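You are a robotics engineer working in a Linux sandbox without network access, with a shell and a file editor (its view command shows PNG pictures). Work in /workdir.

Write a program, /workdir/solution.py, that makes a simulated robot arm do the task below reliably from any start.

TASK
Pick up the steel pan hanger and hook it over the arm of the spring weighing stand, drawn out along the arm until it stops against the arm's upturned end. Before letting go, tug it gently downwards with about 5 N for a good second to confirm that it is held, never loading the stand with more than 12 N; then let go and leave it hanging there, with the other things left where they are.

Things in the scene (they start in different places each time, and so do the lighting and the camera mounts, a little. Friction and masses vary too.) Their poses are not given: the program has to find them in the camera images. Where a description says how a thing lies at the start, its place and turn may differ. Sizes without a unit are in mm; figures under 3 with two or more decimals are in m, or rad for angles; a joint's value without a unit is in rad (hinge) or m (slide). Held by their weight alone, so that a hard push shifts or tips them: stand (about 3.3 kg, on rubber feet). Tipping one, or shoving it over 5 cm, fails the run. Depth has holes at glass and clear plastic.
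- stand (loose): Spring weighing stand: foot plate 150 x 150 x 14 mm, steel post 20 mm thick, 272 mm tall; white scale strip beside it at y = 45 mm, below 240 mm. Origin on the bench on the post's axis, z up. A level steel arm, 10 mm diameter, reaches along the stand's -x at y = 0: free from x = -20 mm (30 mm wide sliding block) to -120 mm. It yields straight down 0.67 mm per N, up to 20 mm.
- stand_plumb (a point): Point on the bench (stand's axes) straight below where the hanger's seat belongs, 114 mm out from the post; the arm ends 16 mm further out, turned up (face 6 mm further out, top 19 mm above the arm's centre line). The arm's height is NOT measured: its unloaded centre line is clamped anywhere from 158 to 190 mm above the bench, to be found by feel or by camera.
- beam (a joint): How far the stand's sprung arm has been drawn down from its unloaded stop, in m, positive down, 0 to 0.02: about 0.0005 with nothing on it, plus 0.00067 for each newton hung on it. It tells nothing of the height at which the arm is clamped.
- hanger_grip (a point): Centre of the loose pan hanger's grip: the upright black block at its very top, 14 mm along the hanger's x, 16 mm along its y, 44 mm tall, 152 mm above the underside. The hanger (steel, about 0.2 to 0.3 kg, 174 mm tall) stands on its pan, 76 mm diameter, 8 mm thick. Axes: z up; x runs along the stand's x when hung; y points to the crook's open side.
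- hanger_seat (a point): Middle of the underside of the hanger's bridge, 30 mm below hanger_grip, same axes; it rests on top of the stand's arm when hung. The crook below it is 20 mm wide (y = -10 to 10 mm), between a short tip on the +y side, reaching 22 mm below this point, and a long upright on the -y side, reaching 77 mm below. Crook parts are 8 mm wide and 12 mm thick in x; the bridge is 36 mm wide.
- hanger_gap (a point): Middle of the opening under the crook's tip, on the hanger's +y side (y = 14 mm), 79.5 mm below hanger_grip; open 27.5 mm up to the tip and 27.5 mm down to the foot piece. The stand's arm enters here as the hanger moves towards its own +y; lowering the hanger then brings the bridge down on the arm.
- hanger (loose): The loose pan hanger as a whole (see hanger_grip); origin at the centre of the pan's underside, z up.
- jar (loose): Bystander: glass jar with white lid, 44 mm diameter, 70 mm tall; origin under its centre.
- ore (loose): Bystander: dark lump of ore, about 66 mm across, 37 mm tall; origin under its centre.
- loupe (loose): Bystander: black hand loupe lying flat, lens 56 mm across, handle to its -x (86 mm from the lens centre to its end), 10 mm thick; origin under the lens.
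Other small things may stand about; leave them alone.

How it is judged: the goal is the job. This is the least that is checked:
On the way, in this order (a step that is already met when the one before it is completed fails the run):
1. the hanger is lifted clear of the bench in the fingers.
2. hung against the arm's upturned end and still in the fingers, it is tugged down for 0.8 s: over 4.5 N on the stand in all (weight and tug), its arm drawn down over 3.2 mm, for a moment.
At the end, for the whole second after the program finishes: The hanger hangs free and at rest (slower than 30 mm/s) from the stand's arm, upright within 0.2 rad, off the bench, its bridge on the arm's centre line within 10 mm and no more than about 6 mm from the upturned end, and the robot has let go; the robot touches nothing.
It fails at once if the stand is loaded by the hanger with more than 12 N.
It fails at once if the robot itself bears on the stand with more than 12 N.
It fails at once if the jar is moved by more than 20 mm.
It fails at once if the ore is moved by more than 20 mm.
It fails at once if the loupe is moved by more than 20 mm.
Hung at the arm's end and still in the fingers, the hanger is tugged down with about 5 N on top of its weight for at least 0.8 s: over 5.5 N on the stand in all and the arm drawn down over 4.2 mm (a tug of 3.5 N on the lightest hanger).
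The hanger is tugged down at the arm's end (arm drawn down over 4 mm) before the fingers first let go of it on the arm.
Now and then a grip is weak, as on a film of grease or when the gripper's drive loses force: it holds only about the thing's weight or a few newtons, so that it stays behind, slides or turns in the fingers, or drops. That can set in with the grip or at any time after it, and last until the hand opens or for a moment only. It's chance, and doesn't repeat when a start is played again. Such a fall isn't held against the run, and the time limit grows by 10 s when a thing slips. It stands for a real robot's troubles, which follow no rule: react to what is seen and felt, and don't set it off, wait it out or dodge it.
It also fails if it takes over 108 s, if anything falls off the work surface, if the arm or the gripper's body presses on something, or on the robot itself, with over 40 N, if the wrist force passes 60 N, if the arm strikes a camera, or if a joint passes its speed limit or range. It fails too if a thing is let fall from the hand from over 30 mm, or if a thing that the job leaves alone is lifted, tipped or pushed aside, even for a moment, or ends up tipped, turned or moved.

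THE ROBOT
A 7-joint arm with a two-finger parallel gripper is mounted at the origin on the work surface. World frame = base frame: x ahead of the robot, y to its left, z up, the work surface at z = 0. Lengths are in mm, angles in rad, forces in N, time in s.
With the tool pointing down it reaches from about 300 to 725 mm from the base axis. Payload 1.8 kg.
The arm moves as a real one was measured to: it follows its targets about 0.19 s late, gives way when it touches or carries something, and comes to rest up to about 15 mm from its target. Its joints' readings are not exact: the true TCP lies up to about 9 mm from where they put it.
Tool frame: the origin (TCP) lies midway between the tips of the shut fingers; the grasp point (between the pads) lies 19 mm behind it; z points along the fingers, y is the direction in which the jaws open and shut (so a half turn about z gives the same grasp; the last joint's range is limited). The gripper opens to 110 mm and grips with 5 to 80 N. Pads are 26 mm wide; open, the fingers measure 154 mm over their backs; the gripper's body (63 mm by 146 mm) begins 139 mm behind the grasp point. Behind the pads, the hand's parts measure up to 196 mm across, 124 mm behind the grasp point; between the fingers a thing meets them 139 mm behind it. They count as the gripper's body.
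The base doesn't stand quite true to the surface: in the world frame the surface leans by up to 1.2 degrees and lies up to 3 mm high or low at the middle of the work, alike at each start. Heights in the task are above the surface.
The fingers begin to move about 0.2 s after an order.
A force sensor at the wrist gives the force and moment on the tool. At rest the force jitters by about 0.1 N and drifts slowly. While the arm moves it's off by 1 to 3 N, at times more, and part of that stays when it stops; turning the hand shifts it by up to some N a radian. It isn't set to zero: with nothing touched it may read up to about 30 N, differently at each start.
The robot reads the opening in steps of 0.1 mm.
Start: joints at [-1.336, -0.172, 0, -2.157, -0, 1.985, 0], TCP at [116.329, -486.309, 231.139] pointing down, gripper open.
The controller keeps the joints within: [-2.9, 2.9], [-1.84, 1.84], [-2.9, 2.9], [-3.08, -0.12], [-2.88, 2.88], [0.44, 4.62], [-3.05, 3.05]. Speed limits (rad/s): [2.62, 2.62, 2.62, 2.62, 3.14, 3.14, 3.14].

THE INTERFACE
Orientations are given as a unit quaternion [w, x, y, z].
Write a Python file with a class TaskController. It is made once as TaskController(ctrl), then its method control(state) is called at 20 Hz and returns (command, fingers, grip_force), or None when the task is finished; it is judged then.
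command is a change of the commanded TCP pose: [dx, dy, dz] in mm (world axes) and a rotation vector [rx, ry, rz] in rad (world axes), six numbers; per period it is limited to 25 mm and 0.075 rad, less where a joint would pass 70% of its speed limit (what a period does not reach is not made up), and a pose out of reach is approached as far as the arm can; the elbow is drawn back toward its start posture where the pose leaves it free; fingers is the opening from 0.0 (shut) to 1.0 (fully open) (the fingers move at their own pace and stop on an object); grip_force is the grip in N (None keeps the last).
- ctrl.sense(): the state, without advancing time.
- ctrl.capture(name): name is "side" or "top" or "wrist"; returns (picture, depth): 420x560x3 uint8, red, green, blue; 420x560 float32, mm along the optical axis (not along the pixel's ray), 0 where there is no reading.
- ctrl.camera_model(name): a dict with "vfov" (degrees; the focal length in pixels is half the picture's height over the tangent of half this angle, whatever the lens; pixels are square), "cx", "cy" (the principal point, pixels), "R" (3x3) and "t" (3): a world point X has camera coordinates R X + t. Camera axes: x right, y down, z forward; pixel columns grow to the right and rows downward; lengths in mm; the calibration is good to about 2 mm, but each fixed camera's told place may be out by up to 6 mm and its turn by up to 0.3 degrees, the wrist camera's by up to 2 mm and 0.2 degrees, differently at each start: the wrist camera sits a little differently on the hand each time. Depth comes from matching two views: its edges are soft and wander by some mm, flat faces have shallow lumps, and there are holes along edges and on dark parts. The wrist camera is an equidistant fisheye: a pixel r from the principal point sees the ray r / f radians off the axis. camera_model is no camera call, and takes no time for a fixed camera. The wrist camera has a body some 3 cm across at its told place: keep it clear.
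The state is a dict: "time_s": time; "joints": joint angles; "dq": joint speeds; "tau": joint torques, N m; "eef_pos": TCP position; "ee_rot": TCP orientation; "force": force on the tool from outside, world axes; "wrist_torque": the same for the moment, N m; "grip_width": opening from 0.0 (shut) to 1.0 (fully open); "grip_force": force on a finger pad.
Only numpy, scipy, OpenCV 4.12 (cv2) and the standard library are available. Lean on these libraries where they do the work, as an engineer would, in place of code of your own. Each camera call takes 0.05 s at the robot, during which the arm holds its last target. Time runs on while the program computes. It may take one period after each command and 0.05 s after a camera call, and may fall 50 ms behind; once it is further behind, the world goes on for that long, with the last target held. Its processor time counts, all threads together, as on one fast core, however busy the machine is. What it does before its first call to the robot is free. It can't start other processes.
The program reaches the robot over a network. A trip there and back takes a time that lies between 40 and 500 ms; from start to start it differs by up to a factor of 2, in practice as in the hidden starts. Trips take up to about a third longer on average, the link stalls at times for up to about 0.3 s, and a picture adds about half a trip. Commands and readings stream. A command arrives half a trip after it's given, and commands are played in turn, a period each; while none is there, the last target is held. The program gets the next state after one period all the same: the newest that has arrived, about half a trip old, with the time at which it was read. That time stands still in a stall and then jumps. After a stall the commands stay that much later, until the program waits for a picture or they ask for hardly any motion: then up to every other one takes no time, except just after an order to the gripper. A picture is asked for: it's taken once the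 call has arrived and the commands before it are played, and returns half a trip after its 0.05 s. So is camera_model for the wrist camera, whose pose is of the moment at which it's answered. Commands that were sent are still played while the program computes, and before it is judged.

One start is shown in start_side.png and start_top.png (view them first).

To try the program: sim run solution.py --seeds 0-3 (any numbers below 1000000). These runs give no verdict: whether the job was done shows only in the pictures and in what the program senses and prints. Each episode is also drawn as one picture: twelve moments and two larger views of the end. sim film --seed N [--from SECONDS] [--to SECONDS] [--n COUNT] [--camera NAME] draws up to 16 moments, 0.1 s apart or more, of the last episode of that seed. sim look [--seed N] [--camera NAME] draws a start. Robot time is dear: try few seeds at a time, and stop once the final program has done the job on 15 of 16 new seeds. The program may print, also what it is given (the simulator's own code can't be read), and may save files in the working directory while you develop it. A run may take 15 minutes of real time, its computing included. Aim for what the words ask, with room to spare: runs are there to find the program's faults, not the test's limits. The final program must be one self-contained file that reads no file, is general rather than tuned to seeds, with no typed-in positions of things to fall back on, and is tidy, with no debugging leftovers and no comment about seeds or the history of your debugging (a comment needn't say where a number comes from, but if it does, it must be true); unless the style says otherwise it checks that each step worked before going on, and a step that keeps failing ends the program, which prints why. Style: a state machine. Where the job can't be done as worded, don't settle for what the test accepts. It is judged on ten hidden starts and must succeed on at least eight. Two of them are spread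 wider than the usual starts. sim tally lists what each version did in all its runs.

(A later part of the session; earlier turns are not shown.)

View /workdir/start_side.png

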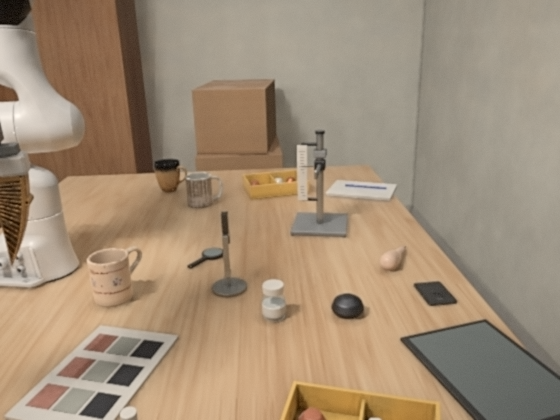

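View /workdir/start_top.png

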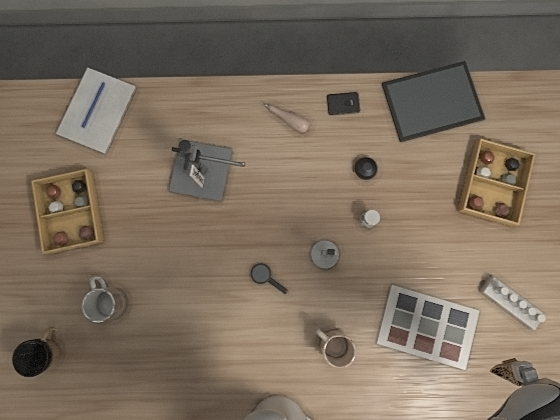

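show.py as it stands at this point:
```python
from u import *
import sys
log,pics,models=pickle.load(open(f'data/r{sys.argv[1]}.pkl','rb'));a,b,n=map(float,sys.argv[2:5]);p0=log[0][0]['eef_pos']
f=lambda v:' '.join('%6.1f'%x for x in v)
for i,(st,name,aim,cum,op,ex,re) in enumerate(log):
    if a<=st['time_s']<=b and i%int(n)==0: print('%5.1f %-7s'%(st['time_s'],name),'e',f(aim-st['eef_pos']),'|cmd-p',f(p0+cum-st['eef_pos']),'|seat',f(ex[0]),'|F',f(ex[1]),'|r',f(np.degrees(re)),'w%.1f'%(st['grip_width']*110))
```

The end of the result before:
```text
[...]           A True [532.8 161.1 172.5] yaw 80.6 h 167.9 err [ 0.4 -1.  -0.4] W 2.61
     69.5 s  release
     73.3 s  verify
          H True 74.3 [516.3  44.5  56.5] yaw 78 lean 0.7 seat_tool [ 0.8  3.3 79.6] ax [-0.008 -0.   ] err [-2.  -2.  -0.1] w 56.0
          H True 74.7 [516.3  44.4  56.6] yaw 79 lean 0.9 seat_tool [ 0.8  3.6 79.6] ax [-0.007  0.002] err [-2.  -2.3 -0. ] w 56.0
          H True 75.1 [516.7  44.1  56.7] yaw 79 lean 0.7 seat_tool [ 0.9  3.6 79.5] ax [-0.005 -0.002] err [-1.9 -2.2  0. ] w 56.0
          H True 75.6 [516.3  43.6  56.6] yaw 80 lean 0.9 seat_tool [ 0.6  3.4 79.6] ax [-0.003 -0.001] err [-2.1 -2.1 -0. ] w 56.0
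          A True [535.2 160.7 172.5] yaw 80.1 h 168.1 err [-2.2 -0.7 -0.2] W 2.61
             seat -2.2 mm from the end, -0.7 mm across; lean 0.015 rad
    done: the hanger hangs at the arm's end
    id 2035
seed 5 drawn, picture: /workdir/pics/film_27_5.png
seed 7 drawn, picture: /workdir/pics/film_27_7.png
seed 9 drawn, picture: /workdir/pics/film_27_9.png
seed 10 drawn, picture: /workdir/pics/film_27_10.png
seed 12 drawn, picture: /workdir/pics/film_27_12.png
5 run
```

```bash
cd /workdir; sim film --seed 7 --from 15.6 --to 17.6 --n 12 --camera side; sim film --seed 5 --from 34.5 --to 37 --n 12 --camera side; python3 show.py 3677 30 45 6; python3 show.py 1116 11 23 6
```

View /workdir/pics/film_27_7.png

View /workdir/pics/film_27_5.png

```text
picture: /workdir/pics/part_0_7.png
picture: /workdir/pics/part_1_5.png
 30.3 draw    e   -1.3    0.3   -0.0 |cmd-p    1.9   -6.8   -1.0 |seat  -95.4   -1.4    4.7 |F   -0.1    0.7    2.4 |r    0.0    0.1    0.0 w13.7
 30.6 draw    e   -1.6    0.3   -0.0 |cmd-p    0.3   -8.1   -0.4 |seat  -95.9   -1.7    4.7 |F    0.5    0.3    2.4 |r    0.0    0.2    0.1 w13.7
 30.9 draw    e   -2.0    0.4   -0.0 |cmd-p   -1.4   -8.5    0.2 |seat  -97.3   -2.1    4.8 |F    0.3    0.2    2.4 |r    0.0    0.2    0.2 w13.7
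 31.2 draw    e   -2.2    0.4   -0.0 |cmd-p   -3.0   -8.8    0.9 |seat  -98.8   -2.3    4.8 |F    0.7    0.2    2.3 |r    0.0    0.2    0.4 w15.9
 31.4 draw    e   -2.3    0.5   -0.0 |cmd-p   -4.7   -9.2    1.5 |seat -100.2   -2.5    4.7 |F    0.7    0.2    2.1 |r    0.0    0.2    0.5 w15.9
 31.8 draw    e   -2.5    0.5   -0.0 |cmd-p   -6.4   -9.5    2.1 |seat -101.6   -2.6    4.7 |F    0.7    0.3    2.3 |r    0.0    0.2    0.7 w15.9
 32.1 draw    e   -2.7    0.5   -0.0 |cmd-p   -8.2   -9.8    2.7 |seat -103.1   -2.8    4.6 |F    0.5   -0.1    2.2 |r    0.0    0.2    0.8 w15.9
 32.4 draw    e   -2.4    0.5   -0.0 |cmd-p   -9.4  -10.2    3.2 |seat -104.6   -2.5    4.7 |F    0.4   -0.0    2.0 |r    0.1    0.2    0.9 w15.9
 32.7 draw    e   -1.1    0.2   -0.0 |cmd-p   -9.3  -10.1    3.3 |seat -106.7   -1.2    4.9 |F    0.2    0.1    1.8 |r    0.1    0.2    0.7 w15.9
 33.0 draw    e    0.2   -0.0    0.0 |cmd-p   -8.4  -10.6    3.5 |seat -108.6    0.1    5.1 |F    0.4   -0.1    1.7 |r    0.1    0.1    0.5 w15.9
 33.3 draw    e    1.2   -0.2    0.0 |cmd-p   -6.9  -11.4    3.6 |seat -110.1    1.1    5.1 |F    0.3    0.1    1.5 |r    0.1    0.1    0.3 w15.9
 33.6 draw    e    1.5   -0.3    0.0 |cmd-p   -5.6  -11.8    3.8 |seat -111.8    1.5    5.1 |F    0.6    0.2    1.6 |r    0.1    0.1    0.1 w15.9
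 33.9 draw    e    1.2   -0.2    0.0 |cmd-p   -4.9  -12.3    3.9 |seat -113.1    1.2    5.5 |F    1.0    0.5    1.9 |r    0.1    0.1   -0.0 w15.9
 34.2 draw    e    1.1   -0.2    0.0 |cmd-p   -4.1  -12.8    4.4 |seat -114.2    1.1    5.5 |F    1.4    0.6    2.2 |r    0.1    0.1   -0.1 w15.9
 34.5 draw    e    1.0   -0.2    0.0 |cmd-p   -3.4  -12.7    5.0 |seat -115.6    1.0    5.5 |F    1.6    0.5    2.2 |r    0.1    0.1   -0.1 w15.9
 34.8 draw    e    0.8   -0.2    0.0 |cmd-p   -2.8  -12.7    5.6 |seat -116.8    0.8    5.5 |F    1.7    0.8    2.2 |r    0.1    0.1   -0.1 w15.9
 35.0 draw    e    0.7    0.2   -0.0 |cmd-p   -2.4  -11.7    6.1 |seat -118.5    0.6    5.6 |F    1.5    0.8    2.5 |r    0.1    0.1   -0.1 w15.9
 35.3 draw    e    0.7    0.7   -0.1 |cmd-p   -2.4  -11.2    6.0 |seat -118.9    0.5    5.7 |F    2.0    1.0    2.3 |r    0.1    0.1   -0.1 w15.9
 36.1 draw    e    1.3   -0.2    0.0 |cmd-p   -2.1  -11.4    6.2 |seat -110.5    1.2    5.2 |F    2.2    1.0    2.3 |r    0.1    0.1   -0.1 w15.9
 36.4 draw    e    1.3   -0.2    0.0 |cmd-p   -1.2  -12.2    6.9 |seat -110.5    1.3    5.2 |F    2.3    1.1    2.2 |r    0.1    0.1   -0.1 w15.9
 36.7 draw    e    1.2   -0.2    0.0 |cmd-p   -0.4  -12.5    7.5 |seat -111.0    1.1    5.2 |F    2.2    1.1    2.4 |r    0.1    0.1   -0.1 w15.9
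 37.0 draw    e    0.6   -0.1    0.0 |cmd-p   -0.2  -12.2    7.6 |seat -112.0    0.6    5.7 |F    2.4    1.1    1.9 |r    0.1    0.2   -0.1 w15.9
 37.3 draw    e   -0.2    0.0   -0.0 |cmd-p   -0.8  -11.5    7.2 |seat -113.3   -0.3    6.4 |F    1.6    1.0    1.9 |r    0.1    0.3   -0.1 w15.9
 37.6 draw    e   -1.7    0.3   -0.0 |cmd-p   -3.0  -10.2    6.3 |seat -115.6   -1.9    7.7 |F    1.4    0.9    1.7 |r    0.2    0.4    0.0 w15.9
 37.9 draw    e   -1.7    0.3   -0.0 |cmd-p   -4.4  -10.7    6.4 |seat -116.0   -1.9    7.7 |F    1.8    0.8    1.7 |r    0.2    0.4    0.0 w15.9
 38.2 draw    e   -1.8    0.3   -0.0 |cmd-p   -5.7  -10.7    6.5 |seat -116.6   -2.0    7.7 |F    1.9    0.9    1.6 |r    0.2    0.4   -0.0 w15.9
 38.5 draw    e   -2.0    1.4   -0.2 |cmd-p   -6.5   -8.6    6.4 |seat -119.0   -2.4    7.9 |F    1.2    0.7    2.2 |r    0.2    0.5    0.0 w15.9
 38.8 draw    e   -2.0    3.0   -0.4 |cmd-p   -6.5   -7.0    6.3 |seat -120.6   -2.7    8.0 |F    0.9    0.5    2.1 |r    0.2    0.5    0.0 w15.9
 39.6 draw    e   -3.2    0.6   -0.1 |cmd-p   -7.7   -5.5    6.1 |seat -110.6   -3.5    5.1 |F    0.2    0.3    2.3 |r    0.2    0.6    0.1 w15.9
 39.9 draw    e   -3.2    0.6   -0.1 |cmd-p   -9.8   -7.2    6.8 |seat -110.6   -3.5    5.1 |F    0.2    0.3    2.3 |r    0.2    0.6    0.1 w15.9
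 40.2 draw    e   -3.3    0.6   -0.1 |cmd-p  -11.7   -7.5    7.1 |seat -112.0   -3.6    5.4 |F   -0.1    0.0    2.3 |r    0.2    0.6    0.1 w15.9
 40.5 draw    e   -2.3    0.4   -0.0 |cmd-p  -12.1   -7.3    6.8 |seat -114.3   -2.5    6.3 |F   -0.1    0.1    2.3 |r    0.2    0.5    0.0 w15.9
 40.8 draw    e   -1.1    0.2   -0.0 |cmd-p  -12.0   -7.4    6.6 |seat -116.4   -1.2    7.3 |F    0.0    0.2    2.6 |r    0.2    0.3    0.0 w15.9
 41.1 draw    e    0.0    0.3   -0.1 |cmd-p  -11.1   -6.6    6.3 |seat -118.6   -0.1    8.1 |F   -0.0    0.2    2.3 |r    0.2    0.2   -0.0 w15.9
 41.4 draw    e    1.2    2.4   -0.9 |cmd-p   -9.9   -4.5    5.5 |seat -120.9    0.7    8.9 |F   -0.0    0.2    2.4 |r    0.1    0.1   -0.0 w15.9
 42.2 draw    e    0.8   -0.1    0.0 |cmd-p   -9.6   -4.5    5.4 |seat -110.7    0.7    4.9 |F   -0.1    0.1    2.3 |r    0.1    0.1   -0.0 w15.9
 42.5 draw    e    0.8   -0.1    0.0 |cmd-p   -9.4   -6.6    6.1 |seat -110.8    0.7    4.9 |F   -0.0    0.1    2.2 |r    0.1    0.1   -0.0 w15.9
 42.7 draw    e    0.8   -0.1    0.0 |cmd-p   -9.0   -7.8    6.7 |seat -111.8    0.8    4.9 |F   -0.0    0.2    2.3 |r    0.1    0.1   -0.0 w15.9
 43.1 draw    e    0.9   -0.2    0.0 |cmd-p   -8.1   -7.5    7.2 |seat -114.4    0.9    5.1 |F    0.0    0.2    2.5 |r    0.1    0.1   -0.0 w15.9
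 43.4 draw    e    0.9   -0.2    0.0 |cmd-p   -7.4   -7.5    7.5 |seat -116.6    0.9    5.5 |F   -0.0    0.0    2.4 |r    0.1    0.1   -0.0 w15.9
 43.6 draw    e    0.6    0.5   -0.3 |cmd-p   -7.3   -6.3    6.9 |seat -118.7    0.5    6.6 |F   -0.1    0.3    2.5 |r    0.1    0.1   -0.0 w15.9
 44.0 draw    e    0.6    2.8   -1.4 |cmd-p   -7.3   -3.9    5.8 |seat -121.1    0.1    7.6 |F   -0.1   -0.0    2.3 |r    0.2    0.1   -0.0 w15.9
 44.7 tug     e    0.0   -0.0    0.0 |cmd-p   -7.3   -3.6    4.6 |seat -114.0    0.0    4.9 |F   -0.0   -0.1    2.5 |r    0.2    0.1   -0.0 w15.9
 45.0 tug     e    0.0   -0.0    0.0 |cmd-p   -7.5   -5.0    2.3 |seat -114.0    0.0    4.9 |F    0.0    0.1    2.5 |r    0.2    0.1   -0.0 w15.9
 11.2 grasp   e   -0.1    0.0    1.6 |cmd-p   -4.9   -2.3    5.1 |seat    0.0    0.0    0.0 |F    0.0    0.0    0.0 |r   -0.1   -0.1   -0.0 w56.0
 11.4 grasp   e   -0.4    0.1   -0.3 |cmd-p   -5.3   -2.2    3.5 |seat    0.0    0.0    0.0 |F    0.0    0.0    0.0 |r    0.0    0.1   -0.0 w56.0
 11.8 grasp   e   -0.7    0.2   -1.5 |cmd-p   -5.7   -2.1    2.4 |seat    0.0    0.0    0.0 |F    0.0    0.0    0.0 |r    0.1    0.2   -0.0 w56.0
 12.1 grasp   e   -0.7    0.2   -1.6 |cmd-p   -5.6   -2.1    2.2 |seat    0.0    0.0    0.0 |F    0.0    0.0    0.0 |r    0.1    0.2   -0.0 w52.7
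 12.4 grasp   e   -0.6    0.3   -1.6 |cmd-p   -5.6   -2.1    2.2 |seat    0.0    0.0    0.0 |F    0.0    0.0    0.0 |r    0.1    0.2   -0.0 w22.7
 12.6 grasp   e   -0.7   -0.1   -1.7 |cmd-p   -5.6   -2.4    2.2 |seat    0.0    0.0    0.0 |F    0.0    0.0    0.0 |r    0.1    0.2   -0.0 w14.3
 12.9 grasp   e   -0.7   -0.1   -1.7 |cmd-p   -5.6   -2.4    2.2 |seat    0.0    0.0    0.0 |F    0.0    0.0    0.0 |r    0.1    0.2   -0.0 w14.7
 13.3 lift    e   -0.7   -0.1    2.1 |cmd-p   -5.6   -2.4    5.9 |seat -472.4   95.4  -48.9 |F   -0.1   -0.1    2.4 |r    0.1    0.2   -0.0 w14.7
 13.6 lift    e   -0.7   -0.1   17.8 |cmd-p   -5.6   -2.4   21.6 |seat -472.4   95.4  -48.9 |F   -0.1   -0.1    2.4 |r    0.1    0.2   -0.0 w14.7
 13.9 lift    e   -1.4    0.3   30.1 |cmd-p   -6.3   -2.0   33.9 |seat -472.8   94.6  -46.8 |F   -0.2    0.3    1.1 |r    0.2    0.4   -0.0 w14.6
 14.2 lift    e   -2.6    0.9   19.2 |cmd-p   -7.5   -1.4   23.0 |seat -473.4   93.2  -33.8 |F   -0.0    0.4    1.4 |r    0.5    1.2   -0.0 w13.9
 14.5 lift    e   -2.0    0.8    4.2 |cmd-p   -6.9   -1.5    8.1 |seat -473.2   93.6  -18.8 |F   -0.2    0.1    2.0 |r    0.6    1.5   -0.0 w11.7
 14.8 put_down e   -2.0    0.8   -0.0 |cmd-p   -7.1   -1.4    6.1 |seat -472.5   96.0  -48.4 |F   -0.3    0.2    1.8 |r    0.6    1.5   -0.0 w10.9
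 15.6 put_down e   -2.0    0.8   -0.0 |cmd-p   -8.6   -1.0    2.5 |seat -472.5   96.0  -48.4 |F   -0.2    0.4    1.7 |r    0.6    1.5   -0.0 w10.8
 15.9 put_down e   -1.9    0.8   -0.0 |cmd-p  -10.0   -0.7   -1.1 |seat -472.4   96.1  -48.4 |F   -0.3   -0.1    1.8 |r    0.6    1.5    0.0 w10.9
 16.2 put_down e   -1.6    0.7   -0.0 |cmd-p  -10.9   -0.3   -4.6 |seat -472.4   96.4  -48.5 |F   -0.3   -0.4    2.7 |r    0.6    1.5    0.0 w10.9
 16.5 put_down e   -1.2    0.6   -0.0 |cmd-p  -11.5    0.2   -8.1 |seat -472.3   96.9  -48.6 |F   -0.4   -0.6    3.7 |r    0.6    1.4    0.0 w11.0
 16.8 put_down e   -0.3    0.1   -0.0 |cmd-p  -11.0   -0.0  -10.0 |seat -471.8   98.0  -50.3 |F   -0.2   -0.5    4.1 |r    0.5    1.2    0.0 w11.8
 17.1 put_down e    0.8   -0.7    0.0 |cmd-p   -9.7   -1.2   -9.8 |seat -470.9   99.4  -54.1 |F    0.0   -0.7    4.1 |r    0.3    0.8   -0.0 w12.8
 17.4 put_down e    1.9   -1.3    0.0 |cmd-p   -7.7   -2.5   -9.7 |seat -470.3  100.9  -57.7 |F    0.2   -0.5    4.2 |r    0.2    0.4   -0.1 w13.4
 17.7 put_down e    3.3   -1.5    0.0 |cmd-p   -4.6   -3.3   -9.4 |seat -470.2  102.6  -61.6 |F    0.1   -0.5    3.7 |r    0.0   -0.0   -0.0 w13.7
 18.0 put_down e    4.7   -1.5    0.0 |cmd-p   -1.0   -4.0   -9.2 |seat -470.2  104.3  -65.3 |F    0.1   -0.9    3.9 |r   -0.1   -0.4    0.0 w13.9
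 18.3 put_down e    5.9   -1.8    0.1 |cmd-p    2.8   -5.0   -9.2 |seat -469.9  105.9  -68.9 |F    0.0   -0.4    4.1 |r   -0.2   -0.8    0.1 w14.2
 18.6 put_down e    6.2   -2.0    0.1 |cmd-p    5.9   -6.0   -9.7 |seat -469.7  106.4  -71.9 |F    0.2   -0.6    4.3 |r   -0.3   -1.1    0.1 w14.3
 18.9 put_down e    5.9   -1.7    0.1 |cmd-p    8.5   -6.6  -10.0 |seat -469.9  106.3  -75.1 |F    0.1   -0.1    4.3 |r   -0.4   -1.3    0.1 w14.5
 19.2 put_down e    4.6   -0.6    0.0 |cmd-p    9.8   -6.0   -9.6 |seat -471.1  104.9  -79.2 |F   -0.1    0.6    4.1 |r   -0.5   -1.3    0.2 w14.7
 19.5 put_down e    2.2    0.4    2.2 |cmd-p    8.5   -5.1   -7.7 |seat -472.0  102.3  -82.9 |F   -0.4    0.6    4.0 |r   -0.4   -1.1    0.2 w14.7
 19.8 put_down e   -1.0    1.1    5.5 |cmd-p    5.3   -4.4   -4.3 |seat -472.8   98.9  -86.3 |F   -0.2    0.6    3.9 |r   -0.3   -0.8    0.2 w14.7
 20.1 put_down e   -1.7    1.3    6.5 |cmd-p    4.5   -4.2   -3.3 |seat -472.9   98.0  -87.3 |F   -0.4    0.8    4.4 |r   -0.3   -0.8    0.1 w15.8
 20.4 put_down e   -2.6    1.1    6.8 |cmd-p    3.7   -4.4   -3.0 |seat -472.8   97.1  -87.6 |F   -0.4    0.4    4.0 |r   -0.3   -0.7    0.1 w23.4
 20.7 put_down e   -2.7    0.9   14.7 |cmd-p    3.6   -4.6    4.8 |seat -472.5   97.1  -88.5 |F   -0.4    0.0    2.8 |r   -0.3   -0.7    0.1 w55.0
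 21.0 put_down e   -2.6    0.8   43.8 |cmd-p    3.6   -4.7   34.0 |seat -472.5   97.1  -89.2 |F   -0.3    0.1    2.9 |r   -0.3   -0.7    0.1 w56.0
 21.3 put_down e   -7.4    2.2   65.6 |cmd-p   -1.1   -3.3   55.8 |seat -473.8   91.9  -84.9 |F   -0.0   -0.2    2.6 |r   -0.1   -0.2    0.0 w56.0
 21.6 hover   e  -13.9    4.5   42.7 |cmd-p   -7.6   -0.9   32.9 |seat -475.6   85.0  -58.1 |F   -0.2    0.4    2.5 |r    0.1    0.4    0.0 w56.0
 21.9 hover   e  -14.9    6.0   15.7 |cmd-p   -8.6    0.5    5.9 |seat -475.9   84.1  -31.1 |F    0.1   -0.2    3.4 |r    0.3    0.7    0.1 w56.0
 22.2 hover   e  -14.6    5.5   13.2 |cmd-p   -8.3   -0.0    3.4 |seat -475.4   84.4  -28.6 |F   -0.2   -0.1    2.6 |r    0.3    0.7    0.0 w56.0
 22.5 grasp   e   -0.1    0.0   -0.2 |cmd-p   -8.4   -0.5    3.2 |seat -474.9   84.4  -28.7 |F   -0.2    0.0    2.7 |r    0.0    0.0    0.0 w56.0
```

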